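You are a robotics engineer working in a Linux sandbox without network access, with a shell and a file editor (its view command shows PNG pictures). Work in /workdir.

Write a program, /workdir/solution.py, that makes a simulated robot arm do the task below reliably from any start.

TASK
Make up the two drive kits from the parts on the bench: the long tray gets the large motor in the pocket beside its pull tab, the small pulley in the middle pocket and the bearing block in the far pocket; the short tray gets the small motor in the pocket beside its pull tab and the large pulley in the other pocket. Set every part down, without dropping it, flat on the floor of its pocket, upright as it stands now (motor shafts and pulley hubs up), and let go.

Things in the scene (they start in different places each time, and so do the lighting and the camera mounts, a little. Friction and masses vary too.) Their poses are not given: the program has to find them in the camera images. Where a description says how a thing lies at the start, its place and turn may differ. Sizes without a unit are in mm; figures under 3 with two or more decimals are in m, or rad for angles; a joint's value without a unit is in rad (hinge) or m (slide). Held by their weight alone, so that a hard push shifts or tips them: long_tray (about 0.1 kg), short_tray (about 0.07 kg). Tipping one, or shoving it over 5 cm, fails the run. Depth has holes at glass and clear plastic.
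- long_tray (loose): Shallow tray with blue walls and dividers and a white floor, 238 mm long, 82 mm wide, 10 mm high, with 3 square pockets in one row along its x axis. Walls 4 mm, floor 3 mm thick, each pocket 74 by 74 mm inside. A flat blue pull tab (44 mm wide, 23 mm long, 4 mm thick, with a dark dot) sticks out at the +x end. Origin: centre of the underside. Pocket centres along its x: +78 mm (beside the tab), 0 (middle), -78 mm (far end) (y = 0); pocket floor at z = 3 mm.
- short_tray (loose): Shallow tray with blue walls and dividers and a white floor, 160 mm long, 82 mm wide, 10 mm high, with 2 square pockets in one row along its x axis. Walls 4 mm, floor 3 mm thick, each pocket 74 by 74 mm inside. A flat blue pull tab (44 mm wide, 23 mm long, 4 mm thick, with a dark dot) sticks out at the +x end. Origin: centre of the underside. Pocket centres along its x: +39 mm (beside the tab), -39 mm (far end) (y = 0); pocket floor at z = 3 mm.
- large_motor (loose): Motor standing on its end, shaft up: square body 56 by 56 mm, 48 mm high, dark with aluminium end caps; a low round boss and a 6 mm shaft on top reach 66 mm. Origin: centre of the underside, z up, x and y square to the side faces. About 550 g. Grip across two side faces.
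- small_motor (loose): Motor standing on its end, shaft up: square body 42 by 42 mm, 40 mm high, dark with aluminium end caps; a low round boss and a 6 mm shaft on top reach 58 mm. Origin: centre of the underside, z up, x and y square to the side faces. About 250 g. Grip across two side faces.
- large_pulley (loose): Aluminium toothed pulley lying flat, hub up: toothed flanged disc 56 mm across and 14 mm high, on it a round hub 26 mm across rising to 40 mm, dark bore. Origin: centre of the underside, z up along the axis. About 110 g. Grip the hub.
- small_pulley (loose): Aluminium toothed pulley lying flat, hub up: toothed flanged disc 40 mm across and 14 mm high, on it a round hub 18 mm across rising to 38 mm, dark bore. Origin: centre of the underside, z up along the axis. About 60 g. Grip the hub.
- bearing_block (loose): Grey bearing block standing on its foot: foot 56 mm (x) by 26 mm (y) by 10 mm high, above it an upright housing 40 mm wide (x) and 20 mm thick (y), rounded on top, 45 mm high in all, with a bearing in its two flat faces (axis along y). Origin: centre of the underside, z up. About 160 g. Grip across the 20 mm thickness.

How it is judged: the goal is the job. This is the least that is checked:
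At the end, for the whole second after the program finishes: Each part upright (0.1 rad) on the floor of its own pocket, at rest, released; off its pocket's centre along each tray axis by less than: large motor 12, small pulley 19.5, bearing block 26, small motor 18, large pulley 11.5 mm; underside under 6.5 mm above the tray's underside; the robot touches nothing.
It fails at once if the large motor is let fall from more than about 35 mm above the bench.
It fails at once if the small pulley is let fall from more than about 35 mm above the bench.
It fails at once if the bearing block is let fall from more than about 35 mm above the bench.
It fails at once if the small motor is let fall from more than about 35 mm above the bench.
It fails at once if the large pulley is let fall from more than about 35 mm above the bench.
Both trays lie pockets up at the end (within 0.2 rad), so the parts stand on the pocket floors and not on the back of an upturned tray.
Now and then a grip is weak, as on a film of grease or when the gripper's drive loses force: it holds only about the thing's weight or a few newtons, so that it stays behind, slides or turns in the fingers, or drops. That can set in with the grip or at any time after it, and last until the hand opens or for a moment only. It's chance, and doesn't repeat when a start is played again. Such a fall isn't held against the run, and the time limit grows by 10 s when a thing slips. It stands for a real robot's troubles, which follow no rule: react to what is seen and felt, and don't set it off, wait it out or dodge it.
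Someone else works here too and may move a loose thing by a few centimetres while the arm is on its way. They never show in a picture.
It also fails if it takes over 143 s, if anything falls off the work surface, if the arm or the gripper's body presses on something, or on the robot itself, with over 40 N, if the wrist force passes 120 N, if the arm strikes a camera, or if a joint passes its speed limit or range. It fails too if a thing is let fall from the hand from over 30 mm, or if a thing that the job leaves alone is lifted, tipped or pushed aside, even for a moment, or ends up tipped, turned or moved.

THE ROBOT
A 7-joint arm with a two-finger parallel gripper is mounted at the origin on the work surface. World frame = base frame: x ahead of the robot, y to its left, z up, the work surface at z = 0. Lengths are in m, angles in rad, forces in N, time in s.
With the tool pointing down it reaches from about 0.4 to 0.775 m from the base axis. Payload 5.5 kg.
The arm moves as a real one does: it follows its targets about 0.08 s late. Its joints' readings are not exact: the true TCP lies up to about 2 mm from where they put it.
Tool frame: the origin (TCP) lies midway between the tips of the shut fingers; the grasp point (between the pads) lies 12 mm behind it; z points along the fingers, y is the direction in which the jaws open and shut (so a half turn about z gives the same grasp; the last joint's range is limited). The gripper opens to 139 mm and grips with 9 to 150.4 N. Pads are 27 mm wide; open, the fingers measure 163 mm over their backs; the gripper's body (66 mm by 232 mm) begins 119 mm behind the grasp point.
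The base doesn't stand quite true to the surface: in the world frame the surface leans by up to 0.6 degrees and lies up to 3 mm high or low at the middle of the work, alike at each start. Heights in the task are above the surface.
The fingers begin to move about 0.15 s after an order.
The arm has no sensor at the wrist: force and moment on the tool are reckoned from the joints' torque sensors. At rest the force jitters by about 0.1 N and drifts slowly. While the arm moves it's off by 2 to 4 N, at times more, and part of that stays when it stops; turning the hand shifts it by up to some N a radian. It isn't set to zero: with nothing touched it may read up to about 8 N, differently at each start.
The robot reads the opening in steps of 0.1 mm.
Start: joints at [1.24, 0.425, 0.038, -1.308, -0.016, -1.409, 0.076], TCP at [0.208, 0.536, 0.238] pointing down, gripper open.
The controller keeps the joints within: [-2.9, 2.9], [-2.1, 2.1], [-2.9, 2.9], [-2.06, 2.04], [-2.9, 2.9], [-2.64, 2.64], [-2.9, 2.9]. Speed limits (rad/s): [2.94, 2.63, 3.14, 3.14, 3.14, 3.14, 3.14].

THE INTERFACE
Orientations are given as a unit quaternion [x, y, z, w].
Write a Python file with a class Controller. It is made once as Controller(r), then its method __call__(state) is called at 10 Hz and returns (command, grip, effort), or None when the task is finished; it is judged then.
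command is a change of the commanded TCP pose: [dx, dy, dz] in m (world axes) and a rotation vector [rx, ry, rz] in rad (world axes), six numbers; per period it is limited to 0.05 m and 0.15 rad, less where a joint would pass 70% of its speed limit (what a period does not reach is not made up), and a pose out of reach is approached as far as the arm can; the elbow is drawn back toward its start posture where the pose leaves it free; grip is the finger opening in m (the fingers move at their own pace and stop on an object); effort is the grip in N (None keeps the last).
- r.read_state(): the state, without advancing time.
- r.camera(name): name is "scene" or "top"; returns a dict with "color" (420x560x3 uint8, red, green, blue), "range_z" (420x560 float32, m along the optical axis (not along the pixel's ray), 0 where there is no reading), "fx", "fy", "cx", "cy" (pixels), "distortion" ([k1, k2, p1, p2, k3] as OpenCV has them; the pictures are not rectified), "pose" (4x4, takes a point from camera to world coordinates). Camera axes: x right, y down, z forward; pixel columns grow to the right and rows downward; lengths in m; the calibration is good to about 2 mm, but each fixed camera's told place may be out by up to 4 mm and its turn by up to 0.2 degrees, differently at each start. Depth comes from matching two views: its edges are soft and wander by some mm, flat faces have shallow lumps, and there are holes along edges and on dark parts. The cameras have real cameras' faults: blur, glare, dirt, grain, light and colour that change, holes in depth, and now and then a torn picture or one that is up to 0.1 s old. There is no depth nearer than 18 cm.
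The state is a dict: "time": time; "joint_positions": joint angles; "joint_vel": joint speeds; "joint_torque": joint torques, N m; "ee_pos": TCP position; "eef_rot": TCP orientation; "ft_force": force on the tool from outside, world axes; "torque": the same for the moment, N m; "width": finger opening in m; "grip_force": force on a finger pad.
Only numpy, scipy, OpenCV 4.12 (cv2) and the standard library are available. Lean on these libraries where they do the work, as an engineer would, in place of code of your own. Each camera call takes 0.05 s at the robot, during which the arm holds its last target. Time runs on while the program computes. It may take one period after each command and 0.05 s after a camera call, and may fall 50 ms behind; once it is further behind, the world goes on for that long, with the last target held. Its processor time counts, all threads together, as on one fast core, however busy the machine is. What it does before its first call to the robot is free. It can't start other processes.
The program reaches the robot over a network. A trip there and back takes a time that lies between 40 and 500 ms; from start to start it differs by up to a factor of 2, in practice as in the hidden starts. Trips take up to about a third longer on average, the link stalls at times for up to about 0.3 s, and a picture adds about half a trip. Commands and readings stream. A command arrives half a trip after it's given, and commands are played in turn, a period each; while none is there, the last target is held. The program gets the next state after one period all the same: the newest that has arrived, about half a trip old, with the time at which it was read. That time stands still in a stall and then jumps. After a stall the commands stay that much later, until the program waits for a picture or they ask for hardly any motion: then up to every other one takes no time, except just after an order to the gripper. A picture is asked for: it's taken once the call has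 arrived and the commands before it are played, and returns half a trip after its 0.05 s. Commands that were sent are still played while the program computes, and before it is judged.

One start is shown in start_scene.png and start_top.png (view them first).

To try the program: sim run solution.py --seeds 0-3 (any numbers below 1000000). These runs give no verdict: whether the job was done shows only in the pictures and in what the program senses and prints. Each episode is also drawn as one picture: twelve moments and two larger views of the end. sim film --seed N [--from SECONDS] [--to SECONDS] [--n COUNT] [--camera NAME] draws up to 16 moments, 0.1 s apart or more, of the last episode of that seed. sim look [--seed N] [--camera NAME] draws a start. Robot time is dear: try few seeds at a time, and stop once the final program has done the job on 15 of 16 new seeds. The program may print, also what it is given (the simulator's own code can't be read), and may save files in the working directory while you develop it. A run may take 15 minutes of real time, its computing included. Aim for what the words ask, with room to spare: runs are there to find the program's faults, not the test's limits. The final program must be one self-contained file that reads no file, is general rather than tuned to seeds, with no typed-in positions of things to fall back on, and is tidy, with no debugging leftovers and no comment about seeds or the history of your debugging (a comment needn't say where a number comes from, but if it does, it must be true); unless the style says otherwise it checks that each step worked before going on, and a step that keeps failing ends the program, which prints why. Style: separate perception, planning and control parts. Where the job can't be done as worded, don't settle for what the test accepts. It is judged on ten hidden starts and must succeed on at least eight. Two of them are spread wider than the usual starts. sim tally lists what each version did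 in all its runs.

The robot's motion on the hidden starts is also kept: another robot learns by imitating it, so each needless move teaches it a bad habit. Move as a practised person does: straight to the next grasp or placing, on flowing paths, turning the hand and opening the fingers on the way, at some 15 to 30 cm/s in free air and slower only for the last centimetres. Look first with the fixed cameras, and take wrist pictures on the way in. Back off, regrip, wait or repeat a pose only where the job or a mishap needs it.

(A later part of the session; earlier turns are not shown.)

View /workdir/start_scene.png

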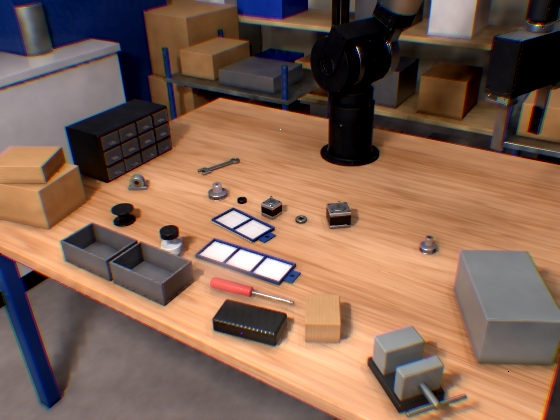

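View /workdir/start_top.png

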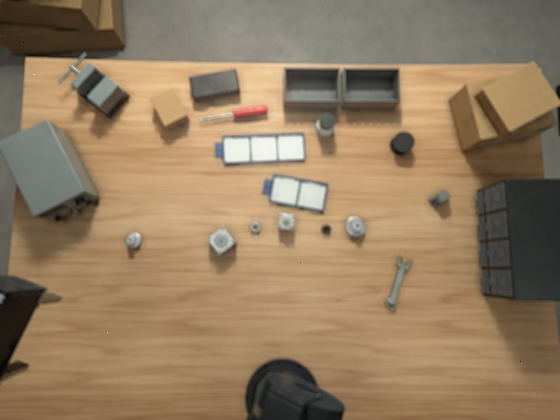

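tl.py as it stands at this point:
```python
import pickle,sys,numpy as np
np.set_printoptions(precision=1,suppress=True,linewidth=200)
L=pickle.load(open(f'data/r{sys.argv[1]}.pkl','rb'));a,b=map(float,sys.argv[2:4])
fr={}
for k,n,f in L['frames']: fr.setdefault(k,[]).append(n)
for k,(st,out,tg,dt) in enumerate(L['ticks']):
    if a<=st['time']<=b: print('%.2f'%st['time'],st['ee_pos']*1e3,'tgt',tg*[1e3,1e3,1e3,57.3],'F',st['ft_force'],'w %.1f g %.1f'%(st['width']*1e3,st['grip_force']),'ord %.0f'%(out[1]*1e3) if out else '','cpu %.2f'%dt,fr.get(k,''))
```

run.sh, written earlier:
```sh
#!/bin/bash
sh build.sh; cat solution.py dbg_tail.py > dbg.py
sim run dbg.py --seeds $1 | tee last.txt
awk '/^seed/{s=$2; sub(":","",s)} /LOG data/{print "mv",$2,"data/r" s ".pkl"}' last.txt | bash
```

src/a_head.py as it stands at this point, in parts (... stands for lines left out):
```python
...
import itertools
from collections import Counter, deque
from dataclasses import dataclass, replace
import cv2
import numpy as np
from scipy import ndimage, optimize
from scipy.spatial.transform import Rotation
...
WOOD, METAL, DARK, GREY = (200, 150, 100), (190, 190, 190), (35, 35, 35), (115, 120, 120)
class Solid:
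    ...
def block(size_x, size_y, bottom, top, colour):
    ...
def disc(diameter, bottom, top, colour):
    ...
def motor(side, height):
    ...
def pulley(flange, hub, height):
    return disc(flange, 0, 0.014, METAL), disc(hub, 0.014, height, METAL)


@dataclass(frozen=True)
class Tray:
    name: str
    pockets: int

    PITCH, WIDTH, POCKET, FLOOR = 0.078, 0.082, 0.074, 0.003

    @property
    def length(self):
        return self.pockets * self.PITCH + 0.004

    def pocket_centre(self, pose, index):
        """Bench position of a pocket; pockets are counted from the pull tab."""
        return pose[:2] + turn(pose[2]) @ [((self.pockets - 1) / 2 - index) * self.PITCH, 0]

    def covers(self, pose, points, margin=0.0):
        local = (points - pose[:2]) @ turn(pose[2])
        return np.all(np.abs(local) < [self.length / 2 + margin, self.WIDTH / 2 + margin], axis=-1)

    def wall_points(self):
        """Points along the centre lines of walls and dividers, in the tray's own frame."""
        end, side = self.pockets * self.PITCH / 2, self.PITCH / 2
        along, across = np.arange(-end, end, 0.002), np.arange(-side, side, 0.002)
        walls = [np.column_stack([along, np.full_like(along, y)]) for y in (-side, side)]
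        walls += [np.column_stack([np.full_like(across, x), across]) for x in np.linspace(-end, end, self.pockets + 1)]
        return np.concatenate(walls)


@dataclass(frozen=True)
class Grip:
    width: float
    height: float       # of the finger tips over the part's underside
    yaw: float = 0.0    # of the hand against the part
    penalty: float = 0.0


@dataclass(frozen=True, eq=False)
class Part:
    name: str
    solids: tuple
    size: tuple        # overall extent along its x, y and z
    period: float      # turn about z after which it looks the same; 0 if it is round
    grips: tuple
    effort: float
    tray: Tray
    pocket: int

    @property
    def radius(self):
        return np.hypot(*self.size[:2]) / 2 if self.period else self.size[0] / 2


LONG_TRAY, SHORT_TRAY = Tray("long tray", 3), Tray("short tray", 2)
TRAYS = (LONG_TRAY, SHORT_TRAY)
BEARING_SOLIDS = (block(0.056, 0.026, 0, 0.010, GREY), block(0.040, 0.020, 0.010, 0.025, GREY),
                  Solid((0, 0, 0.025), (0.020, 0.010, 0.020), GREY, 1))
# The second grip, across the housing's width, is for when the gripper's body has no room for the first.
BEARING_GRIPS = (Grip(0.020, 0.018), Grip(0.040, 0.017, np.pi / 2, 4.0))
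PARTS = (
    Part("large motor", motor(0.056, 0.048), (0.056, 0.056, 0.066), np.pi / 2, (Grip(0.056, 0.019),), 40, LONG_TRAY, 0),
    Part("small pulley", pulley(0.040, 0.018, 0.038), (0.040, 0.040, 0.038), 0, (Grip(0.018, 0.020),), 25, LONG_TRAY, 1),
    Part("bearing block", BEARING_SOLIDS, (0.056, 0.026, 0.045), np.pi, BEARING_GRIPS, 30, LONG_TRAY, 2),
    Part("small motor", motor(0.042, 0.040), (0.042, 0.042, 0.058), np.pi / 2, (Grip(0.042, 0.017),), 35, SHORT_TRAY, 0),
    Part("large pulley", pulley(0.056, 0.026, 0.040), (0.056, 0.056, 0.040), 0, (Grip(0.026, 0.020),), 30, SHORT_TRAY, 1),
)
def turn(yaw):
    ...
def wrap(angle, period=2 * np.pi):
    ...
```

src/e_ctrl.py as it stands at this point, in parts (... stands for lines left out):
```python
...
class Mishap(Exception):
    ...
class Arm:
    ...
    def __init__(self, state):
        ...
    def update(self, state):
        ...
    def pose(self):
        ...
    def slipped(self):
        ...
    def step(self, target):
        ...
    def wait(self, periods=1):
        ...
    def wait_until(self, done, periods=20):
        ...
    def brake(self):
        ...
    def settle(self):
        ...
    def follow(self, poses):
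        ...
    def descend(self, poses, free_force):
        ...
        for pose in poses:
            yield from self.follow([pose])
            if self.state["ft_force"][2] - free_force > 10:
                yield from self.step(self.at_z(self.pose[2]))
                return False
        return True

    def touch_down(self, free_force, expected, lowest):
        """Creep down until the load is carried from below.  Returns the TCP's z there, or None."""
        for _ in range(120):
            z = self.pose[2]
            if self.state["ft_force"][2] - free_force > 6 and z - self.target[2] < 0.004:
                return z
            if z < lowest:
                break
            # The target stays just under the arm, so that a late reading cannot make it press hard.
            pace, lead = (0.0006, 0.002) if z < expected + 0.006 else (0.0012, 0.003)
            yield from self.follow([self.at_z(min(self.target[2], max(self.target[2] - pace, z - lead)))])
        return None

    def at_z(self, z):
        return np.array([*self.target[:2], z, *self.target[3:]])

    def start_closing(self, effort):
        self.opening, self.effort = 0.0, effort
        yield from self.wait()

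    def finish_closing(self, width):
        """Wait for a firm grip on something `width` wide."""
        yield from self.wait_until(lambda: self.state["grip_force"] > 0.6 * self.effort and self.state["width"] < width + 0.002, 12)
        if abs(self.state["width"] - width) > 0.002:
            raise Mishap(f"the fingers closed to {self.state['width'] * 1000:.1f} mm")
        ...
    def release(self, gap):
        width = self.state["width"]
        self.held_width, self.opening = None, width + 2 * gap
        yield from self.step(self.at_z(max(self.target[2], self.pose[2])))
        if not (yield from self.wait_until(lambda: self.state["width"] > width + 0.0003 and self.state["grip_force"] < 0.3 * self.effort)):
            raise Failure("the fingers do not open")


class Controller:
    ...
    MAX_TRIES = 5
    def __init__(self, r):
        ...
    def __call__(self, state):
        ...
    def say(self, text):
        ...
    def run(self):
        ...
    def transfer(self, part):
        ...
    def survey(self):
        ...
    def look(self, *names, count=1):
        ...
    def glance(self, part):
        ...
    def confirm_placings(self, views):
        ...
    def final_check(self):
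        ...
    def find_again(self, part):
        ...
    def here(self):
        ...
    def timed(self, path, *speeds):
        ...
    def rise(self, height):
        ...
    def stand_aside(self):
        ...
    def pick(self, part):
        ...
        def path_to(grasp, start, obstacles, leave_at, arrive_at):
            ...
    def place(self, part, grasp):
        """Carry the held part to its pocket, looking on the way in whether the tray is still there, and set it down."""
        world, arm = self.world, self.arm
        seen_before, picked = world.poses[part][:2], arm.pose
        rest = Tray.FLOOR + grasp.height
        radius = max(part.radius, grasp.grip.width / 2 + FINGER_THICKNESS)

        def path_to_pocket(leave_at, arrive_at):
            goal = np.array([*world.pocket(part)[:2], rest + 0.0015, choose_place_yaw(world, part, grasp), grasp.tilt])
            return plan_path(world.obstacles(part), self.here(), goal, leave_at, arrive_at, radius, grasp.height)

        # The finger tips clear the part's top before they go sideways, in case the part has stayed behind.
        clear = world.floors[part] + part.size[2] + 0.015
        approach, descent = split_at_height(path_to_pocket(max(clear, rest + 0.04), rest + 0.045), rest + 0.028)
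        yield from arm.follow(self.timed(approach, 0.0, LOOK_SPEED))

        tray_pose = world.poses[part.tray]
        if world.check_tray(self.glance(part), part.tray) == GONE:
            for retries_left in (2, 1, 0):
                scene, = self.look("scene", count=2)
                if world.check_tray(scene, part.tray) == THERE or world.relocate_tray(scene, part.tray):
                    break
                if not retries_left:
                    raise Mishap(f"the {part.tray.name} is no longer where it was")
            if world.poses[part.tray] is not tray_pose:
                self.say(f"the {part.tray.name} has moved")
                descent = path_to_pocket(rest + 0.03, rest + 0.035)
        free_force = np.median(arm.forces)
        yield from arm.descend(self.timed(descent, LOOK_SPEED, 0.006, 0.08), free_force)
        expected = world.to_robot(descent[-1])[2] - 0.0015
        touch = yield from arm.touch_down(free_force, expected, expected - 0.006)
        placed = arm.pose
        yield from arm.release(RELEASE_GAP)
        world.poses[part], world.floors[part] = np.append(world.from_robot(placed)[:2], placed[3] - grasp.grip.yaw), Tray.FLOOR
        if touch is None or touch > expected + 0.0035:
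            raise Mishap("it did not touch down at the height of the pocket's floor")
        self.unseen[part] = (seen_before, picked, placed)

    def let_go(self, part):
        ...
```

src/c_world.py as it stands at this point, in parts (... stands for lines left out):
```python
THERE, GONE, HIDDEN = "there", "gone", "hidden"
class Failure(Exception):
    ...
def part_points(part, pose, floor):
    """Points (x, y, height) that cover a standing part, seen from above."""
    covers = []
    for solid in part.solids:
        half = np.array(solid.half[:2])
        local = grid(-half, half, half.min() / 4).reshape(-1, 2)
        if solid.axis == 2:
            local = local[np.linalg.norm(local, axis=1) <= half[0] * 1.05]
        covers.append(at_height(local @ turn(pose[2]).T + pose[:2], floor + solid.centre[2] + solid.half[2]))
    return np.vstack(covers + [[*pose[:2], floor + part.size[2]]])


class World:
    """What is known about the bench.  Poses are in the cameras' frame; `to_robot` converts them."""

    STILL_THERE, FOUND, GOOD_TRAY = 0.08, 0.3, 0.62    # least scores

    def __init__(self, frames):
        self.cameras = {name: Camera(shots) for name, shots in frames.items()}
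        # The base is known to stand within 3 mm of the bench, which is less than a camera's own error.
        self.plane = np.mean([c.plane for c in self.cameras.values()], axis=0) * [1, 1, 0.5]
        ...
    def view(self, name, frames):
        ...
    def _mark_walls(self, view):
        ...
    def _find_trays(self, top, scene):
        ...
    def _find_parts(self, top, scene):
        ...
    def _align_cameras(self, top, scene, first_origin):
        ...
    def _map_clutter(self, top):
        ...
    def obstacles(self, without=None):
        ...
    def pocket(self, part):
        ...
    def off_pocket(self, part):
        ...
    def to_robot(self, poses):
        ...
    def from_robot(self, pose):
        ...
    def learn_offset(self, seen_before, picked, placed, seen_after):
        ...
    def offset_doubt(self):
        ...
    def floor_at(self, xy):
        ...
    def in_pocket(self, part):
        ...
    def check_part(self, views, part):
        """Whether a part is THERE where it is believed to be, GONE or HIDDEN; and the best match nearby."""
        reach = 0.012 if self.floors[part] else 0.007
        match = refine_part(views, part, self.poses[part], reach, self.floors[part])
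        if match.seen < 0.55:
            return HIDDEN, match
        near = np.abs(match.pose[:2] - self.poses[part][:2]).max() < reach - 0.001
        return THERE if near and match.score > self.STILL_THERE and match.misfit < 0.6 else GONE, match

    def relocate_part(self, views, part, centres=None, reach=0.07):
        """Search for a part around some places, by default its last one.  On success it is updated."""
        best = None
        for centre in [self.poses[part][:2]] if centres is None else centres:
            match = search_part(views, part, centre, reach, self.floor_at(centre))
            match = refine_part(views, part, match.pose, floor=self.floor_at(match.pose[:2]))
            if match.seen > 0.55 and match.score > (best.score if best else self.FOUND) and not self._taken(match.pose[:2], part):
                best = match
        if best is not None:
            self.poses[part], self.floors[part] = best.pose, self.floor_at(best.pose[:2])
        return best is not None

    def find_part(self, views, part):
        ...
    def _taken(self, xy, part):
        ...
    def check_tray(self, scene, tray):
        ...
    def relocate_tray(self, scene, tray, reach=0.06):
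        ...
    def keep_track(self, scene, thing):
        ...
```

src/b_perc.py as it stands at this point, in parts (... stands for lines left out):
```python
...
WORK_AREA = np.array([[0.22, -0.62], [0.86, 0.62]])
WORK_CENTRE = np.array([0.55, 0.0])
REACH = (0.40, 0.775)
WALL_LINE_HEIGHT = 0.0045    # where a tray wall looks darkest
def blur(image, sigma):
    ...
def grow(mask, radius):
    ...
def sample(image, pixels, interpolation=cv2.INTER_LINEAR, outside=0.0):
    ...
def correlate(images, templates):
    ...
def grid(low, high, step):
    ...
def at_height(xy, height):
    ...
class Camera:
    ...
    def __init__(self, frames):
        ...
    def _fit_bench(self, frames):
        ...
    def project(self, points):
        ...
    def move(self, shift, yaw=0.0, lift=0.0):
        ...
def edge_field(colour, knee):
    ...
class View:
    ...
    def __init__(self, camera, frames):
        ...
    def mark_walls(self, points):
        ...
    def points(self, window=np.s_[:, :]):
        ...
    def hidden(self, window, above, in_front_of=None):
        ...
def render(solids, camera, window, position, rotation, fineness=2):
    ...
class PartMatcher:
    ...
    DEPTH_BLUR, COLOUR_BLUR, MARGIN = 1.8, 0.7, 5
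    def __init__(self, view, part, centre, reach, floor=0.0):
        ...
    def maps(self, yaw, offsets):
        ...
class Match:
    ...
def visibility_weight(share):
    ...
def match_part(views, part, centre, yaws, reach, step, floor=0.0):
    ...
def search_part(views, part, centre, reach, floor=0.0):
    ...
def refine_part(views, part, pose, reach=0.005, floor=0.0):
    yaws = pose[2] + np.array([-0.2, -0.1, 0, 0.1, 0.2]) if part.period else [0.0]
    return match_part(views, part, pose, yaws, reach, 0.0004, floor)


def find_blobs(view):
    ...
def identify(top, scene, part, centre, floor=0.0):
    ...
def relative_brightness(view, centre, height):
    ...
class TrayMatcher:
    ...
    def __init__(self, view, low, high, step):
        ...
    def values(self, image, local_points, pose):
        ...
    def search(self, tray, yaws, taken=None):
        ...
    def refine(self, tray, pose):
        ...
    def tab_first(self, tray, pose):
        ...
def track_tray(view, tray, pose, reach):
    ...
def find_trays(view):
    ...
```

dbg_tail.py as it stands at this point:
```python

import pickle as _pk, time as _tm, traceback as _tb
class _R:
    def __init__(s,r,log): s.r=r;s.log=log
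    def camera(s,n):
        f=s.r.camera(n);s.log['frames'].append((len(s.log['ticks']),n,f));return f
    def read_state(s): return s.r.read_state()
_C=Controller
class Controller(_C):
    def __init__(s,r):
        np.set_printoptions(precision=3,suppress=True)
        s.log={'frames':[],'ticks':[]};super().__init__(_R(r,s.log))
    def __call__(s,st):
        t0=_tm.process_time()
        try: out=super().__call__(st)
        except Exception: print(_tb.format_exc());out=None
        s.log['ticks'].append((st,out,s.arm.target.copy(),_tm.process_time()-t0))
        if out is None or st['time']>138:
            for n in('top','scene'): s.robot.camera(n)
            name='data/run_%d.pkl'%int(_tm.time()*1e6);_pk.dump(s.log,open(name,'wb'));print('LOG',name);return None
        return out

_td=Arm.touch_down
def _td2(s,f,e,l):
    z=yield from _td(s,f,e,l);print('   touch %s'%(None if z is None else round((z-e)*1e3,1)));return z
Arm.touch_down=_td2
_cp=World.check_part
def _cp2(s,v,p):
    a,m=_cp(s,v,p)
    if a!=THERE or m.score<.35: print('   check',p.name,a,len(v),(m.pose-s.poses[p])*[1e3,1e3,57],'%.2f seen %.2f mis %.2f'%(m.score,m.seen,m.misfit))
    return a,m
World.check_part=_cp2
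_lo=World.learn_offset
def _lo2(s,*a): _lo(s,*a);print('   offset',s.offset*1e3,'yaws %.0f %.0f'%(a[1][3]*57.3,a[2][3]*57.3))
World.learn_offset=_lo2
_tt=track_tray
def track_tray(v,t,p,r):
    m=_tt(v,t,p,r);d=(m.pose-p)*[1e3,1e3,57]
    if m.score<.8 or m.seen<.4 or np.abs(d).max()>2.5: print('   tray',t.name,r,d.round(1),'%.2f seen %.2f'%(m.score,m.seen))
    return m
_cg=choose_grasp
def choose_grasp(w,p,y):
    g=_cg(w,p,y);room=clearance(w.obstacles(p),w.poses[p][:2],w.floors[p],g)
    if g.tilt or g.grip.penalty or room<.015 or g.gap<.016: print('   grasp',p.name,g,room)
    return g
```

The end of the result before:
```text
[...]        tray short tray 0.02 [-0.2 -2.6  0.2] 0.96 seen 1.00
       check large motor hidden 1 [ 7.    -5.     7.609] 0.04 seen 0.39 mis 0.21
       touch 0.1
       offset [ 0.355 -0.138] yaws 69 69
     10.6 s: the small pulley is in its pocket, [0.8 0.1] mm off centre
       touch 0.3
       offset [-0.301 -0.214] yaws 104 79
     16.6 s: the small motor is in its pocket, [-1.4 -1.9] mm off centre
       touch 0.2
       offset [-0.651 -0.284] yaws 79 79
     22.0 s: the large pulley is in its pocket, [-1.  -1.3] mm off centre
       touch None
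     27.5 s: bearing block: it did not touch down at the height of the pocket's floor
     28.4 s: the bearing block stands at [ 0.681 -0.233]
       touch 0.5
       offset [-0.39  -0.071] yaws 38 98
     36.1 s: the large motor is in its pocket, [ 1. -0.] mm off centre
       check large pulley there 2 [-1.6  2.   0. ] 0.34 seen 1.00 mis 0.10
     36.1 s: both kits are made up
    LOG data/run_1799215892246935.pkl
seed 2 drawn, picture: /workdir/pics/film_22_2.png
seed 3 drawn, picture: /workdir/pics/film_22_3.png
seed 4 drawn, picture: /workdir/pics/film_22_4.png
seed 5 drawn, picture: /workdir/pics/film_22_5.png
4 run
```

```bash
cd /workdir; python3 tl.py 4 16.3 21.6; echo; python3 tl.py 2 18 21; echo; python3 tl.py 5 23.6 28
```

View /workdir/pics/film_22_4.png

```text


Traceback (most recent call last):
  File "/workdir/tl.py", line 7, in <module>
    if a<=st['time']<=b: print('%.2f'%st['time'],st['ee_pos']*1e3,'tgt',tg*[1e3,1e3,1e3,57.3],'F',st['ft_force'],'w %.1f g %.1f'%(st['width']*1e3,st['grip_force']),'ord %.0f'%(out[1]*1e3) if out else '','cpu %.2f'%dt,fr.get(k,''))
                                                                        ~~^~~~~~~~~~~~~~~~~~~
ValueError: operands could not be broadcast together with shapes (5,) (4,) 
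Traceback (most recent call last):
  File "/workdir/tl.py", line 7, in <module>
    if a<=st['time']<=b: print('%.2f'%st['time'],st['ee_pos']*1e3,'tgt',tg*[1e3,1e3,1e3,57.3],'F',st['ft_force'],'w %.1f g %.1f'%(st['width']*1e3,st['grip_force']),'ord %.0f'%(out[1]*1e3) if out else '','cpu %.2f'%dt,fr.get(k,''))
                                                                        ~~^~~~~~~~~~~~~~~~~~~
ValueError: operands could not be broadcast together with shapes (5,) (4,) 
Traceback (most recent call last):
  File "/workdir/tl.py", line 7, in <module>
    if a<=st['time']<=b: print('%.2f'%st['time'],st['ee_pos']*1e3,'tgt',tg*[1e3,1e3,1e3,57.3],'F',st['ft_force'],'w %.1f g %.1f'%(st['width']*1e3,st['grip_force']),'ord %.0f'%(out[1]*1e3) if out else '','cpu %.2f'%dt,fr.get(k,''))
                                                                        ~~^~~~~~~~~~~~~~~~~~~
ValueError: operands could not be broadcast together with shapes (5,) (4,)
```

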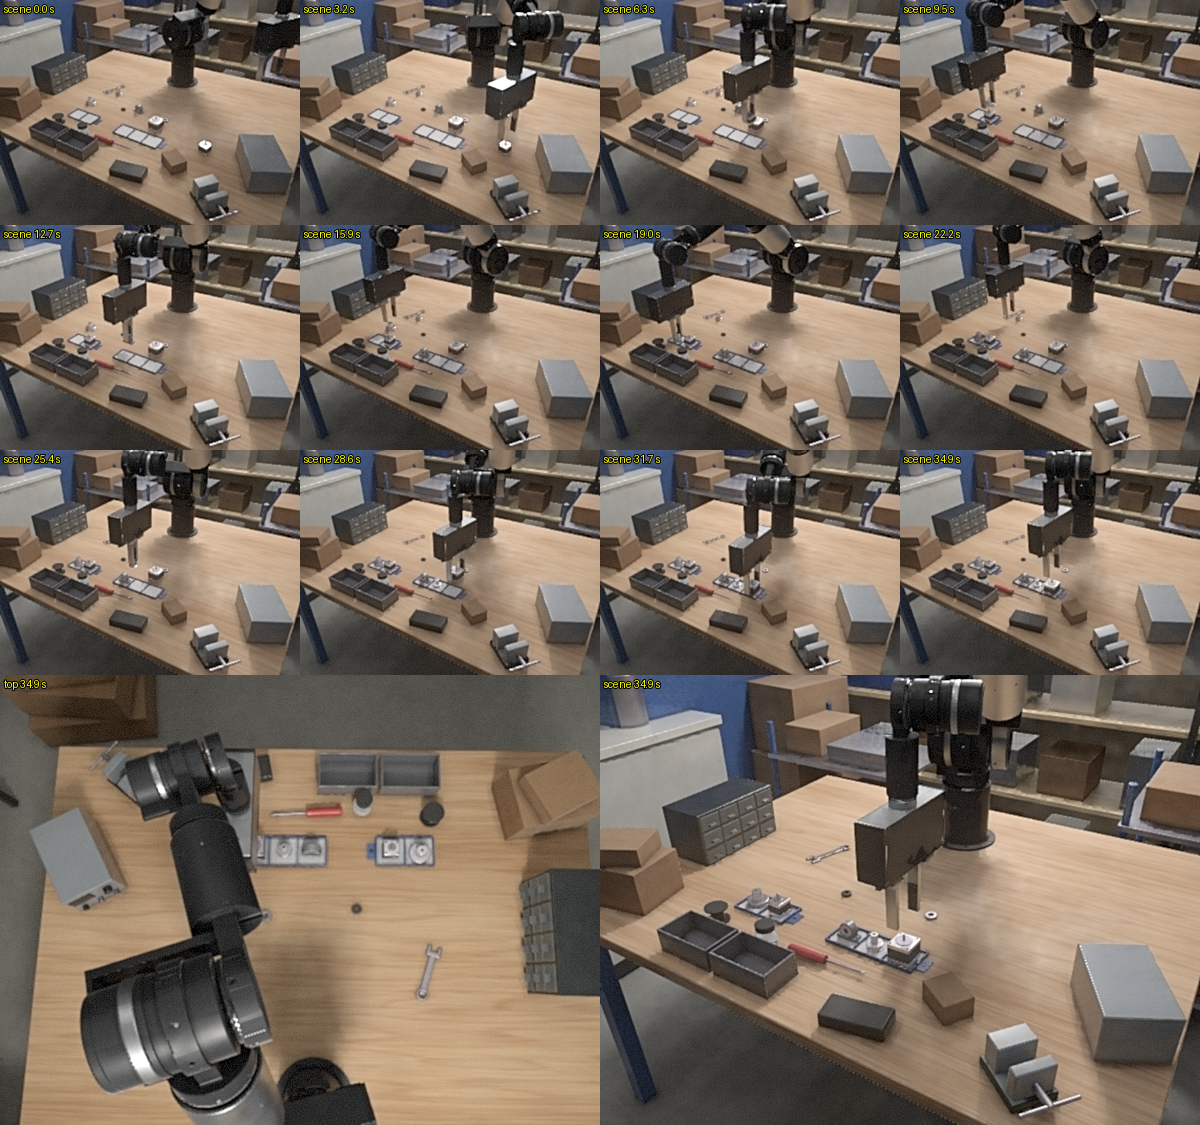

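```bash
cd /workdir; sed -i 's/tg\*\[1e3,1e3,1e3,57.3\]/tg[:4]*[1e3,1e3,1e3,57.3]/' tl.py; python3 tl.py 4 16.3 21.6; echo; python3 tl.py 2 18 21; echo; python3 tl.py 5 23.6 28
```

```text
16.33 [ 525.7 -303.9   41.1] tgt [ 523.7 -304.7   22.4   90. ] F [-3.3 -2.6  0.8] w 58.0 g 0.0 ord 58 cpu 0.00 
16.43 [ 524.2 -303.1   28.9] tgt [ 523.7 -304.7   22.4   90. ] F [-3.2 -0.7  0.1] w 58.0 g 0.0 ord 0 cpu 0.00 
16.53 [ 522.9 -302.9   21.8] tgt [ 523.7 -304.7   22.4   90. ] F [-2.1 -0.  -1.5] w 58.0 g 0.0 ord 0 cpu 0.02 ['top', 'scene']
16.93 [ 523.9 -304.1   22.9] tgt [ 523.8 -304.7   25.4   90. ] F [-3.2 -0.4 -2.3] w 25.4 g 30.0 ord 0 cpu 0.04 
17.02 [ 523.9 -304.1   22.9] tgt [ 523.9 -304.7   34.3   90. ] F [-3.2 -0.3 -2.4] w 25.4 g 30.0 ord 0 cpu 0.00 
17.12 [ 524. -304.   24.] tgt [ 525.2 -304.4   48.9   90. ] F [-3.5 -0.6 -3.6] w 25.4 g 30.0 ord 0 cpu 0.00 
17.23 [ 523.3 -303.7   30.2] tgt [ 531.6 -303.2   60.6   90. ] F [-2.4 -2.  -4.9] w 25.4 g 30.0 ord 0 cpu 0.00 
17.32 [ 524.4 -303.9   43.3] tgt [ 545.7 -300.5   65.4   90. ] F [-3.9  0.2 -3.4] w 25.4 g 30.0 ord 0 cpu 0.00 
17.43 [ 529.8 -304.9   59.1] tgt [ 566.6 -296.5   66.7   90. ] F [-4.2 -1.2 -2.2] w 25.4 g 30.0 ord 0 cpu 0.00 
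17.52 [ 541.8 -304.5   69.9] tgt [ 591.6 -291.7   67.5   90. ] F [-5.8  0.1 -1.5] w 25.4 g 30.0 ord 0 cpu 0.00 
17.63 [ 562.4 -300.9   73.9] tgt [ 615.2 -287.2   68.2   90. ] F [-5.7 -2.  -1.3] w 25.4 g 30.0 ord 0 cpu 0.00 
17.73 [ 583.8 -296.1   73.7] tgt [ 633.2 -283.7   67.2   90. ] F [-3.9 -0.9 -2.7] w 25.4 g 30.0 ord 0 cpu 0.00 
17.82 [ 608.  -290.5   72.5] tgt [ 644.1 -281.6   61.1   90. ] F [-3.1 -0.9 -1.1] w 25.4 g 28.0 ord 0 cpu 0.00 
17.93 [ 628.3 -285.8   70.7] tgt [ 647.6 -281.    52.5   90. ] F [-3.2 -0.5 -2.1] w 25.4 g 27.9 ord 0 cpu 0.00 
18.02 [ 642.2 -282.9   66.1] tgt [ 648.5 -280.8   45.    90. ] F [-2.4 -1.8 -0.7] w 25.4 g 27.9 ord 0 cpu 0.02 ['scene']
18.27 [ 647.  -281.    52.9] tgt [ 648.9 -280.7   37.3   90. ] F [-4.  -1.8 -1.7] w 25.4 g 27.9 ord 0 cpu 0.01 
18.38 [ 649.7 -281.9   51.1] tgt [ 649.  -280.7   29.7   90. ] F [-2.  -2.2 -0.1] w 25.4 g 27.9 ord 0 cpu 0.03 
18.48 [ 650.3 -281.4   44. ] tgt [ 649.  -280.7   25.9   90. ] F [-3.2 -0.4 -0.4] w 25.4 g 27.9 ord 0 cpu 0.00 
18.57 [ 649.6 -280.3   33.9] tgt [ 649.  -280.7   25.9   90. ] F [-3.4 -1.4 -2. ] w 25.4 g 27.9 ord 0 cpu 0.00 
18.68 [ 648.7 -279.6   26.7] tgt [ 649.  -280.7   25.3   90. ] F [-4.1 -1.4 -2.4] w 25.4 g 27.9 ord 0 cpu 0.00 
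18.77 [ 648.6 -279.7   25. ] tgt [ 649.  -280.7   24.7   90. ] F [-3.7 -0.8 -0.5] w 25.4 g 27.9 ord 0 cpu 0.00 
18.88 [ 648.9 -280.1   25. ] tgt [ 649.  -280.7   24.1   90. ] F [-3.9 -0.6 -1.1] w 25.4 g 27.9 ord 0 cpu 0.00 
18.98 [ 649.1 -280.3   24.8] tgt [ 649.  -280.7   23.5   90. ] F [-4.  -0.8 -1. ] w 25.4 g 27.9 ord 0 cpu 0.00 
19.07 [ 649.1 -280.4   24.7] tgt [ 649.  -280.7   22.9   90. ] F [-4.3 -0.2  2.3] w 25.4 g 27.9 ord 0 cpu 0.00 
19.18 [ 649.2 -280.5   24.5] tgt [ 649.  -280.7   22.5   90. ] F [-4.6 -0.6  2.3] w 25.4 g 27.9 ord 0 cpu 0.00 
19.27 [ 649.4 -280.4   24.2] tgt [ 649.  -280.7   22.2   90. ] F [-4.7 -0.6  2.4] w 25.4 g 27.9 ord 0 cpu 0.00 
19.38 [ 649.5 -280.4   23.9] tgt [ 649.  -280.7   21.9   90. ] F [-4.6 -0.6  2.7] w 25.4 g 27.9 ord 0 cpu 0.00 
19.48 [ 649.5 -280.5   23.7] tgt [ 649.  -280.7   21.7   90. ] F [-4.4 -0.5  2.7] w 25.4 g 27.9 ord 0 cpu 0.00 
19.57 [ 649.6 -280.5   23.6] tgt [ 649.  -280.7   21.6   90. ] F [-4.4  0.   2.5] w 25.4 g 27.9 ord 0 cpu 0.00 
19.68 [ 649.6 -280.6   23.4] tgt [ 649.  -280.7   21.4   90. ] F [-4.3 -0.1  2.7] w 25.4 g 27.9 ord 0 cpu 0.00 
19.77 [ 649.6 -280.6   22.9] tgt [ 649.  -280.7   20.9   90. ] F [-4.1 -0.2  2.7] w 25.4 g 27.9 ord 0 cpu 0.00 
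19.88 [ 649.6 -280.5   22.4] tgt [ 649.  -280.7   20.4   90. ] F [-3.6 -0.3  2.9] w 25.4 g 27.9 ord 0 cpu 0.00 
19.98 [ 649.6 -280.4   21.9] tgt [ 649.  -280.7   19.9   90. ] F [-3.1  0.2  2.8] w 25.4 g 27.9 ord 0 cpu 0.00 
20.07 [ 649.5 -280.4   21.3] tgt [ 649.  -280.7   19.3   90. ] F [-2.9 -0.4  2.5] w 25.4 g 27.9 ord 0 cpu 0.00 
20.18 [ 649.4 -280.3   20.7] tgt [ 649.  -280.7   18.7   90. ] F [-2.8  0.2  2.6] w 25.4 g 27.9 ord 0 cpu 0.00 
20.27 [ 649.3 -280.3   20.2] tgt [ 649.  -280.7   18.2   90. ] F [-2.7 -0.   2.7] w 25.4 g 27.9 ord 0 cpu 0.00 
20.38 [ 649.3 -280.4   19.6] tgt [ 649.  -280.7   17.6   90. ] F [-2.5 -0.3  2.5] w 25.4 g 27.9 ord 0 cpu 0.00 
20.48 [ 649.3 -280.4   19.2] tgt [ 649.  -280.7   19.2   90. ] F [-3.   2.  12.8] w 25.5 g 29.7 ord 42 cpu 0.00 
20.57 [ 649.3 -280.6   19.2] tgt [ 649.  -280.7   19.2   90. ] F [-4.1  2.2 16.4] w 25.5 g 28.9 ord 42 cpu 0.00 
20.68 [ 649.4 -280.6   19.2] tgt [ 649.  -280.7   19.2   90. ] F [-4.6  2.2 17. ] w 25.5 g 28.1 ord 42 cpu 0.00 
20.77 [ 649.6 -280.6   19.2] tgt [ 649.  -280.7   22.6   90. ] F [ 1.1 -0.1 15. ] w 36.7 g 8.1 ord 42 cpu 0.01 
20.88 [ 649.7 -280.5   19.2] tgt [ 649.  -280.7   32.5   90. ] F [ 0.3  0.  16. ] w 41.0 g 8.4 ord 42 cpu 0.00 
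20.98 [ 648.7 -280.    19.7] tgt [ 648.4 -280.6   49.    90. ] F [-3.6 -0.6 -1.6] w 41.5 g 0.0 ord 42 cpu 0.00 
21.07 [ 647.  -279.4   25.5] tgt [ 644.1 -279.9   64.3   90. ] F [-4.6 -0.7 -2.6] w 41.5 g 0.0 ord 50 cpu 0.00 
21.18 [ 647.3 -279.6   40.6] tgt [ 632.  -277.9   71.1   90. ] F [-2.5 -0.7 -1.8] w 41.5 g 0.0 ord 50 cpu 0.00 
21.27 [ 646.1 -280.3   58.9] tgt [ 611.8 -274.7   72.5   90. ] F [-4.5 -1.3 -1.1] w 41.5 g 0.0 ord 50 cpu 0.00 
21.38 [ 638.4 -278.1   70.6] tgt [ 585.8 -270.4   72.5   90. ] F [-1.2 -1.  -0.2] w 48.1 g 0.0 ord 50 cpu 0.00 
21.48 [ 620.6 -275.3   73.5] tgt [ 559.1 -266.1   72.2   90. ] F [ 1.2 -1.  -0.5] w 49.7 g 0.0 ord 50 cpu 0.00 
21.57 [ 595.8 -272.    73.6] tgt [ 532.3 -261.7   71.7   90. ] F [-2.6 -0.5 -0.3] w 50.0 g 0.0 ord 50 cpu 0.00 

18.02 [654.2 108.1  79.5] tgt [670.9 141.3  59.2  81. ] F [ 0.3 -2.4 -3.8] w 17.4 g 25.0 ord 0 cpu 0.00 
18.12 [664.9 128.5  72.4] tgt [672.5 144.3  49.7  81. ] F [ 0.9  0.8 -3.6] w 17.4 g 25.0 ord 0 cpu 0.00 
18.23 [670.4 141.2  62.2] tgt [673.  145.1  42.1  81. ] F [ 1.4  1.1 -2.6] w 17.4 g 25.0 ord 0 cpu 0.02 ['scene']
18.44 [672.2 144.7  49.2] tgt [673.1 145.4  34.3  81. ] F [-1.6 -0.6 -2.7] w 17.4 g 25.0 ord 0 cpu 0.01 
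18.54 [674.9 145.2  46.7] tgt [673.2 145.5  26.6  81. ] F [-0.2 -0.5 -3.3] w 17.4 g 25.0 ord 0 cpu 0.04 
18.64 [674.9 145.1  38.7] tgt [673.2 145.5  22.7  81. ] F [ 0.  -1.3 -3.6] w 17.4 g 25.0 ord 0 cpu 0.00 
18.74 [673.7 145.2  28.9] tgt [673.2 145.5  22.7  81. ] F [ 0.2  0.1 -5.4] w 17.4 g 25.0 ord 0 cpu 0.00 
18.84 [672.6 145.3  22.7] tgt [673.2 145.5  22.1  81. ] F [ 0.6 -0.1 -5.1] w 17.4 g 25.0 ord 0 cpu 0.00 
18.94 [672.6 145.5  21.9] tgt [673.2 145.5  21.5  81. ] F [ 0.4  0.1 -3.8] w 17.4 g 25.0 ord 0 cpu 0.00 
18.97 [672.7 145.5  21.9] tgt [673.2 145.5  20.9  81. ] F [ 0.1  0.3 -4.1] w 17.4 g 25.0 ord 0 cpu 0.00 
18.97 [672.7 145.5  21.9] tgt [673.2 145.5  20.3  81. ] F [ 0.1  0.3 -4.1] w 17.4 g 25.0 ord 0 cpu 0.00 
19.24 [673.4 145.8  21.8] tgt [673.2 145.5  19.8  81. ] F [-0.4  0.1 -4.3] w 17.4 g 25.0 ord 0 cpu 0.00 
19.34 [673.5 145.8  21.6] tgt [673.2 145.5  19.6  81. ] F [-0.2  0.  -4.4] w 17.4 g 25.0 ord 0 cpu 0.00 
19.44 [673.7 145.9  21.4] tgt [673.2 145.5  19.4  81. ] F [ 0.  -0.  -4.6] w 17.4 g 25.0 ord 0 cpu 0.00 
19.54 [673.8 145.9  21.3] tgt [673.2 145.5  19.3  81. ] F [-0.2  0.2 -4.7] w 17.4 g 25.0 ord 0 cpu 0.00 
19.64 [673.9 145.9  21.2] tgt [673.2 145.5  19.2  81. ] F [-0.5  0.1 -4.6] w 17.4 g 25.0 ord 0 cpu 0.00 
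19.73 [673.9 145.9  21. ] tgt [673.2 145.5  19.   81. ] F [-0.3 -0.3 -4.5] w 17.4 g 25.0 ord 0 cpu 0.00 
19.83 [673.8 145.9  20.5] tgt [673.2 145.5  18.5  81. ] F [ 0.4  0.1 -1.5] w 17.4 g 25.0 ord 0 cpu 0.00 
19.94 [673.8 145.8  20.2] tgt [673.2 145.5  18.2  81. ] F [ 0.7  0.3 -1.5] w 17.4 g 25.0 ord 0 cpu 0.00 
20.04 [673.8 145.8  19.9] tgt [673.2 145.5  17.9  81. ] F [ 0.3  0.1 -1.8] w 17.4 g 25.0 ord 0 cpu 0.00 
20.14 [673.7 145.8  19.4] tgt [673.2 145.5  17.4  81. ] F [ 0.5 -0.2 -1.8] w 17.4 g 25.0 ord 0 cpu 0.00 
20.24 [673.6 145.7  18.9] tgt [673.2 145.5  16.9  81. ] F [ 0.4 -0.1 -2.2] w 17.4 g 25.0 ord 0 cpu 0.00 
20.34 [673.6 145.7  18.5] tgt [673.2 145.5  16.5  81. ] F [ 0.4 -0.5 -2. ] w 17.4 g 25.0 ord 0 cpu 0.00 
20.44 [673.5 145.8  18. ] tgt [673.2 145.5  16.   81. ] F [ 0.5 -0.5 -1.9] w 17.4 g 25.0 ord 0 cpu 0.00 
20.54 [673.4 145.8  17.5] tgt [673.2 145.5  15.5  81. ] F [ 0.7 -0.8 -2.4] w 17.4 g 25.0 ord 0 cpu 0.00 
20.64 [673.4 145.8  17. ] tgt [673.2 145.5  15.   81. ] F [ 0.7 -0.6 -2.1] w 17.4 g 25.0 ord 0 cpu 0.00 
20.74 [673.4 145.8  16.6] tgt [673.2 145.5  14.6  81. ] F [ 0.3 -0.6 -2. ] w 17.4 g 25.0 ord 0 cpu 0.00 
20.84 [673.4 145.8  16.1] tgt [673.2 145.5  14.1  81. ] F [ 0.3 -0.8 -2.1] w 17.4 g 25.0 ord 0 cpu 0.00 
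20.94 [673.4 145.8  15.9] tgt [673.2 145.5  15.9  81. ] F [-1.6 -0.2  8. ] w 17.4 g 30.1 ord 33 cpu 0.00 

23.69 [642.6  -7.6  92.7] tgt [653.6 -70.   88.8 100.4] F [-1.3 -4.3 -2.2] w 20.0 g 22.6 ord 0 cpu 0.00 
23.80 [647.8 -37.1  92.6] tgt [658.7 -96.9  88.7 100. ] F [-0.5 -5.  -3.4] w 20.0 g 22.6 ord 0 cpu 0.00 
23.90 [652.7 -64.3  92.6] tgt [ 663.7 -123.7   88.6   99.7] F [ 0.5 -2.7 -1.8] w 20.0 g 22.6 ord 0 cpu 0.00 
23.99 [657.2 -88.9  92.5] tgt [ 668.7 -150.6   88.5   99.3] F [ 0.3 -2.6 -3. ] w 20.0 g 22.6 ord 0 cpu 0.00 
24.09 [ 662.2 -115.8   92.4] tgt [ 673.7 -177.5   88.3   99. ] F [-0.9 -3.8 -2.8] w 20.0 g 22.6 ord 0 cpu 0.00 
24.20 [ 667.5 -145.    92.3] tgt [ 678.7 -203.7   85.3   98.6] F [-0.5 -3.7 -3. ] w 20.0 g 22.6 ord 0 cpu 0.00 
24.29 [ 672.1 -169.6   92.3] tgt [ 682.3 -223.1   74.3   98.4] F [-0.7 -2.9 -2. ] w 20.0 g 22.6 ord 0 cpu 0.00 
24.39 [ 677.3 -196.4   90.8] tgt [ 684.  -232.    60.4   98.3] F [-0.6 -2.9 -1.7] w 20.0 g 22.6 ord 0 cpu 0.00 
24.49 [ 681.4 -219.9   83. ] tgt [ 684.4 -234.2   50.4   98.2] F [ 1.4 -5.9 -0. ] w 20.0 g 22.6 ord 0 cpu 0.00 
24.59 [ 681.7 -232.8   67.5] tgt [ 684.5 -234.8   42.9   98.2] F [ 0.2 -6.8 -2.8] w 20.0 g 22.6 ord 0 cpu 0.02 ['scene']
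24.84 [ 683.5 -233.3   49.5] tgt [ 684.5 -235.1   35.3   98.2] F [-0.1 -4.5 -3. ] w 20.0 g 22.6 ord 0 cpu 0.01 
24.94 [ 686.3 -233.8   48.6] tgt [ 684.5 -235.2   27.7   98.2] F [ 0.2 -4.8 -1.2] w 20.0 g 22.6 ord 0 cpu 0.02 
25.05 [ 686.7 -233.7   41.1] tgt [ 684.5 -235.2   23.9   98.2] F [ 1.2 -3.9 -1. ] w 20.0 g 22.6 ord 0 cpu 0.00 
25.15 [ 685.8 -233.1   31.5] tgt [ 684.5 -235.2   23.9   98.2] F [ 0.6 -5.8 -2. ] w 20.0 g 22.6 ord 0 cpu 0.00 
25.24 [ 684.7 -232.9   24.9] tgt [ 684.5 -235.2   23.3   98.2] F [-0.  -4.6 -3.2] w 20.0 g 22.6 ord 0 cpu 0.00 
25.35 [ 684.3 -233.8   23.1] tgt [ 684.5 -235.2   22.7   98.2] F [-0.  -4.  -1.6] w 20.0 g 22.6 ord 0 cpu 0.00 
25.44 [ 684.4 -234.8   23.1] tgt [ 684.5 -235.2   22.1   98.2] F [-0.3 -4.  -2.1] w 20.0 g 22.6 ord 0 cpu 0.00 
25.54 [ 684.4 -235.3   22.8] tgt [ 684.5 -235.2   21.5   98.2] F [-0.7 -3.9 -2.2] w 20.0 g 22.6 ord 0 cpu 0.00 
25.65 [ 684.5 -235.1   22.4] tgt [ 684.5 -235.2   20.9   98.2] F [-0.6 -3.9 -1.9] w 20.0 g 22.6 ord 0 cpu 0.00 
25.74 [ 684.6 -235.    22.1] tgt [ 684.5 -235.2   20.3   98.2] F [-0.7 -3.8 -1.7] w 20.0 g 22.6 ord 0 cpu 0.00 
25.84 [ 684.8 -235.    21.8] tgt [ 684.5 -235.2   19.8   98.2] F [-0.8 -3.9 -1.6] w 20.0 g 22.6 ord 0 cpu 0.00 
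25.94 [ 684.9 -235.    21.6] tgt [ 684.5 -235.2   19.6   98.2] F [-1.6 -3.5  2.6] w 20.0 g 22.6 ord 0 cpu 0.00 
26.04 [ 684.9 -235.1   21.3] tgt [ 684.5 -235.2   19.3   98.2] F [-1.6 -3.7  2.4] w 20.0 g 22.6 ord 0 cpu 0.00 
26.14 [ 685.  -235.2   21.1] tgt [ 684.5 -235.2   19.1   98.2] F [-1.6 -4.   2.5] w 20.0 g 22.6 ord 0 cpu 0.00 
26.25 [ 685.  -235.2   20.9] tgt [ 684.5 -235.2   18.9   98.2] F [-1.6 -4.2  2.5] w 20.0 g 22.6 ord 0 cpu 0.00 
26.34 [ 685.1 -235.1   20.7] tgt [ 684.5 -235.2   18.7   98.2] F [-1.3 -4.2  2.4] w 20.0 g 22.5 ord 0 cpu 0.00 
26.44 [ 685.1 -235.1   20.5] tgt [ 684.5 -235.2   18.5   98.2] F [-1.1 -4.2  2.4] w 20.0 g 22.5 ord 0 cpu 0.00 
26.54 [ 685.1 -235.    20. ] tgt [ 684.5 -235.2   18.    98.2] F [-0.5 -3.9  2.6] w 20.0 g 22.6 ord 0 cpu 0.00 
26.65 [ 685.1 -234.9   19.4] tgt [ 684.5 -235.2   17.4   98.2] F [-0.2 -3.7  2.4] w 20.0 g 22.6 ord 0 cpu 0.00 
26.75 [ 685.1 -234.8   18.9] tgt [ 684.5 -235.2   16.9   98.2] F [-0.1 -3.5  2.8] w 20.0 g 22.6 ord 0 cpu 0.00 
26.84 [ 685.1 -234.8   18.3] tgt [ 684.5 -235.2   16.3   98.2] F [-0.1 -3.3  2.8] w 20.0 g 22.6 ord 0 cpu 0.00 
26.94 [ 685.  -234.7   17.7] tgt [ 684.5 -235.2   15.7   98.2] F [ 0.2 -3.   2.9] w 20.0 g 22.5 ord 0 cpu 0.00 
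27.05 [ 685.  -234.7   17.1] tgt [ 684.5 -235.2   15.1   98.2] F [ 1.1 -3.4  2.4] w 20.0 g 22.6 ord 0 cpu 0.00 
27.14 [ 685.  -234.7   16.6] tgt [ 684.5 -235.2   14.6   98.2] F [ 1.7 -3.3  2.7] w 20.0 g 22.6 ord 0 cpu 0.00 
27.24 [ 684.9 -234.8   16. ] tgt [ 684.5 -235.2   16.    98.2] F [ 0.9 -3.7  2.7] w 20.0 g 22.6 ord 36 cpu 0.00 
27.34 [ 684.9 -234.8   15.5] tgt [ 684.5 -235.2   16.    98.2] F [-0.5 -2.3 10. ] w 19.8 g 30.0 ord 36 cpu 0.00 
27.44 [ 684.9 -234.8   15.5] tgt [ 684.5 -235.2   16.    98.2] F [-1.2 -2.3 12.2] w 19.8 g 30.0 ord 36 cpu 0.00 
27.54 [ 684.8 -234.8   15.3] tgt [ 684.5 -235.2   19.6   98.2] F [-0.8 -3.8 -0.3] w 31.1 g 0.0 ord 36 cpu 0.00 
27.64 [ 684.6 -234.8   15.4] tgt [ 684.5 -235.2   30.    98.2] F [ 0.  -4.2  0.4] w 35.4 g 0.0 ord 36 cpu 0.00 
27.74 [ 683.2 -234.3   16.4] tgt [ 684.5 -235.2   47.4   98.2] F [ 0.2 -4.3 -2.5] w 35.9 g 0.0 ord 36 cpu 0.00 
27.84 [ 682.9 -234.1   23.9] tgt [ 684.5 -235.2   70.    98.2] F [-0.6 -5.1 -4.1] w 35.9 g 0.0 ord 36 cpu 0.00 
27.95 [ 683.7 -234.4   41.5] tgt [ 684.5 -235.2   87.4   98.2] F [ 1.1 -3.6 -2.3] w 35.9 g 0.0 ord 36 cpu 0.00
```

```bash
cd /workdir; cat > ed.py <<'E'
def sub(p,*pairs):
    s=open(p).read()
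    for a,b in pairs:
        assert s.count(a)==1,(p,a,s.count(a))
        s=s.replace(a,b)
    open(p,'w').write(s)
def between(p,a,b,new):
    s=open(p).read();i=s.index(a);j=s.index(b,i) if b else len(s)
    open(p,'w').write(s[:i]+new+s[j:])
E
python3 - <<'E'
from ed import *
sub('src/a_head.py',("Grip(0.018, 0.020)","Grip(0.018, 0.021)"),("Grip(0.026, 0.020)","Grip(0.026, 0.022)"))
between('src/e_ctrl.py','    def touch_down','    def at_z','''    def touch_down(self, free_force, expected, lowest):
        """Creep down until the load is carried from below, or to `lowest`.  Returns the TCP's z there.

        A weak grip slides at a few newtons, so near the expected height a small step in the force counts too.
        """
        creeping = deque(maxlen=4)
        for _ in range(120):
            z, force = self.pose[2], self.state["ft_force"][2]
            caught_up = z - self.target[2] < 0.004
            soft_step = len(creeping) > 1 and force - np.median(creeping) > 2.3 and z < expected + 0.001
            if z < lowest or caught_up and (force - free_force > 6 or soft_step):
                return z
            if caught_up and self.fresh:
                creeping.append(force)
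            # The target stays just under the arm, so that a late reading cannot make it press hard.
            pace, lead = (0.0007, 0.0028) if z < expected + 0.006 else (0.0012, 0.0035)
            yield from self.follow([self.at_z(min(self.target[2], max(self.target[2] - pace, z - lead)))])
        raise Failure("the arm does not get down to the surface")

''')
sub('src/e_ctrl.py',
("max(self.target[2], self.pose[2])))","max(self.target[2], self.pose[2] + 0.0005)))"),
("expected, expected - 0.006)","expected, expected - 0.0022)"),
("touch is None or touch > expected + 0.0035","touch > expected + 0.004"),
("it did not touch down at the height of the pocket's floor","it touched down above the pocket's floor"),
("rest + 0.0015,","rest + 0.001,"),("[2] - 0.0015\n","[2] - 0.001\n"))
between('src/c_world.py','        reach = 0.012 if','    def relocate_part','''        match = refine_part(views, part, self.poses[part], 0.016, self.floors[part])
        if match.seen < 0.55:
            return HIDDEN, match
        near = np.linalg.norm(match.pose[:2] - self.poses[part][:2]) < (0.013 if self.floors[part] else 0.008)
        return THERE if near and match.score > self.STILL_THERE and match.misfit < 0.55 else GONE, match

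''')
sub('src/c_world.py',("= 0.08, 0.3, 0.62","= 0.0, 0.15, 0.62"))
sub('src/b_perc.py',("reach, 0.0004, floor)","reach, max(0.0004, reach / 24), floor)"))
E
sed -i 's/if a!=THERE or m.score<.35/if a==GONE or a==THERE and m.score<.2/; s/if m.score<.8 or m.seen<.4 or np.abs(d).max()>2.5/if r!=.02 and (m.score<.8 or m.seen<.4 or np.abs(d).max()>2.5)/' dbg_tail.py
./run.sh 6-11
```

```text
seed 6: ran (38.9 s, 1.12 s of it while the program computed)
  peaks (forces smoothed over 0.04 s; joint_speed as a share of its limit): {'wrist_N': 49.72, 'joint_speed': 0.36}
  printed:
       check small pulley there 1 [0. 0. 0.] 0.07 seen 1.00 mis 0.23
      4.8 s: small pulley: it slipped in the fingers
      5.7 s: the small pulley stands at [0.348 0.254]
       check small pulley there 1 [ 0.667 -1.333  0.   ] 0.14 seen 1.00 mis 0.18
       touch -0.4
       offset [-0.686  0.267] yaws 69 69
     12.8 s: the small pulley is in its pocket, [ 1.  -1.6] mm off centre
       touch 0.6
       offset [-0.685  0.267] yaws 88 90
     19.3 s: the small motor is in its pocket, [0.2 0.6] mm off centre
       touch 1.1
       offset [-0.421  0.535] yaws -50 -89
     25.1 s: the bearing block is in its pocket, [-0.6  1.5] mm off centre
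       touch 1.2
       offset [-0.007  1.024] yaws -119 -89
     31.7 s: the large motor is in its pocket, [-2.9  2.7] mm off centre
       touch -2.0
       offset [-0.279  0.83 ] yaws -89 -89
     36.8 s: the large pulley is in its pocket, [ 4.2 -2.2] mm off centre
     36.8 s: both kits are made up
    LOG data/run_1799216020794643.pkl
seed 7: ran (33.9 s, 0.85 s of it while the program computed)
  peaks (forces smoothed over 0.04 s; joint_speed as a share of its limit): {'wrist_N': 21.78, 'joint_speed': 0.3}
  printed:
       tray long tray 0 [ 3. -1. -0.] 0.98 seen 1.00
       touch 0.5
       offset [-2.096 -0.275] yaws 67 90
     10.4 s: the bearing block is in its pocket, [ 3.6 -2.6] mm off centre
       tray long tray 0.06 [ 4.3 -1.2  1.5] 0.98 seen 0.79
     11.3 s: the long tray has moved
       touch -0.0
       offset [-0.152 -0.23 ] yaws 90 90
     16.3 s: the small pulley is in its pocket, [-0.2  4. ] mm off centre
       touch -0.2
       offset [ 0.513 -0.399] yaws 56 92
     22.0 s: the large motor is in its pocket, [3.7 1.4] mm off centre
       touch -0.8
       offset [ 0.373 -0.437] yaws 92 92
     28.2 s: the large pulley is in its pocket, [-1. -1.] mm off centre
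       touch 0.3
       offset [ 0.165 -0.576] yaws 57 90
     31.8 s: the small motor is in its pocket, [ 1.  -0.4] mm off centre
     31.8 s: both kits are made up
    LOG data/run_1799216006791127.pkl
seed 8: ran (32.41 s, 0.72 s of it while the program computed)
  peaks (forces smoothed over 0.04 s; joint_speed as a share of its limit): {'wrist_N': 48.16, 'joint_speed': 0.35}; upsets: ['large_motor was moved 16 mm at 8.9 s']
  printed:
       touch -1.2
       grasp bearing block Grasp(grip=Grip(width=0.02, height=0.018, yaw=0.0, penalty=0.0), yaw=np.float64(0.4936254993093667), tilt=0.0, gap=0.011) 0.016319864037126854
       check bearing block gone 1 [6.667 4.667 2.899] 0.57 seen 1.00 mis 0.13
       offset [-1.088  0.423] yaws 69 69
     10.7 s: the small pulley is in its pocket, [-2.2 -1.6] mm off centre
       check large motor gone 1 [12.    13.333  2.238] 0.25 seen 0.55 mis 0.06
       touch 0.4
       check large motor gone 1 [ 8.    13.333  0.48 ] 0.48 seen 1.00 mis 0.03
       check large motor gone 1 [ 8.667 12.667  1.271] 0.45 seen 1.00 mis 0.07
     14.9 s: the large motor has moved
       offset [-0.791  1.319] yaws 28 -3
     16.4 s: the bearing block is in its pocket, [-1.5  2.1] mm off centre
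       touch 0.6
       offset [-1.442  1.064] yaws 40 87
     22.1 s: the large motor is in its pocket, [ 2.8 -1.2] mm off centre
       touch 3.2
       offset [-1.433  1.067] yaws 80 93
     27.0 s: the small motor is in its pocket, [-0.8 -0.2] mm off centre
       touch 0.0
       offset [-1.915  0.91 ] yaws 93 93
     30.4 s: the large pulley is in its pocket, [ 1.2 -2.3] mm off centre
     30.4 s: both kits are made up
    LOG data/run_1799216007862934.pkl
seed 9: ran (34.59 s, 1.11 s of it while the program computed)
  peaks (forces smoothed over 0.04 s; joint_speed as a share of its limit): {'wrist_N': 19.34, 'joint_speed': 0.33}; upsets: ['large_motor was moved 22 mm at 4.8 s']
  printed:
       check large motor gone 1 [-16.     -8.     -0.445] 0.62 seen 1.00 mis 0.04
      7.0 s: the large motor has moved
       touch 0.4
       offset [ 0.571 -3.608] yaws 8 9
     10.2 s: the bearing block is in its pocket, [ 5.6 -2.8] mm off centre
       touch -0.3
       offset [ 1.536 -2.68 ] yaws 18 -9
     16.4 s: the small motor is in its pocket, [-2.2  2.1] mm off centre
       check large pulley gone 1 [16. 16.  0.] -0.28 seen 0.92 mis 0.58
       touch 0.2
       offset [ 0.904 -2.746] yaws -41 9
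     22.1 s: the large motor is in its pocket, [ 0.2 -2.5] mm off centre
       touch -1.0
       offset [ 0.904 -2.746] yaws 9 9
     28.6 s: the large pulley is in its pocket, [ 0.5 -0.7] mm off centre
       touch -0.1
       offset [ 1.346 -3.169] yaws 9 9
     32.5 s: the small pulley is in its pocket, [ 2.9 -1.3] mm off centre
     32.5 s: both kits are made up
    LOG data/run_1799216005863596.pkl
seed 10: ran (33.72 s, 1.3 s of it while the program computed)
  peaks (forces smoothed over 0.04 s; joint_speed as a share of its limit): {'wrist_N': 20.96, 'joint_speed': 0.31}
  printed:
       touch 0.3
       offset [-0.954 -0.028] yaws 42 86
     10.3 s: the bearing block is in its pocket, [-0.1 -0.5] mm off centre
       touch -0.5
       offset [-1.764 -0.074] yaws 86 86
     16.5 s: the small pulley is in its pocket, [ 0.7 -2.8] mm off centre
       touch 0.6
       offset [-1.008 -0.031] yaws 86 86
     21.8 s: the large pulley is in its pocket, [0.6 3.1] mm off centre
       touch -0.1
       offset [-1.172 -0.207] yaws 51 94
     27.2 s: the small motor is in its pocket, [ 0.1 -1.2] mm off centre
       touch 0.1
       offset [-1.166 -0.22 ] yaws 72 86
     31.4 s: the large motor is in its pocket, [ 0.6 -0.9] mm off centre
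     31.4 s: both kits are made up
    LOG data/run_1799216046872137.pkl
seed 11: ran (34.07 s, 1.08 s of it while the program computed)
  peaks (forces smoothed over 0.04 s; joint_speed as a share of its limit): {'wrist_N': 57.63, 'joint_speed': 0.28}
  printed:
       tray short tray 0 [-0.9 -3.  -0.1] 0.97 seen 1.00
       check small pulley there 1 [2.    1.333 0.   ] 0.14 seen 1.00 mis 0.41
       touch 0.9
       offset [1.472 0.   ] yaws 89 90
     10.9 s: the small motor is in its pocket, [0.3 2.5] mm off centre
       touch 1.0
       offset [2.884 0.   ] yaws 90 90
     15.9 s: the small pulley is in its pocket, [-2.5  3.7] mm off centre
       touch 3.0
       offset [ 3.289 -0.283] yaws 56 84
     20.5 s: the large motor is in its pocket, [0.5 1.6] mm off centre
       touch -1.3
       offset [2.626 0.154] yaws 84 84
     27.8 s: the large pulley is in its pocket, [ 3.  -3.7] mm off centre
       touch 1.1
       offset [ 2.565 -0.768] yaws 10 -6
     31.8 s: the bearing block is in its pocket, [ 1.2 -0. ] mm off centre
     31.8 s: both kits are made up
    LOG data/run_1799216052537542.pkl
seed 6 drawn, picture: /workdir/pics/film_28_6.png
seed 7 drawn, picture: /workdir/pics/film_28_7.png
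seed 8 drawn, picture: /workdir/pics/film_28_8.png
seed 9 drawn, picture: /workdir/pics/film_28_9.png
seed 10 drawn, picture: /workdir/pics/film_28_10.png
seed 11 drawn, picture: /workdir/pics/film_28_11.png
6 run
```

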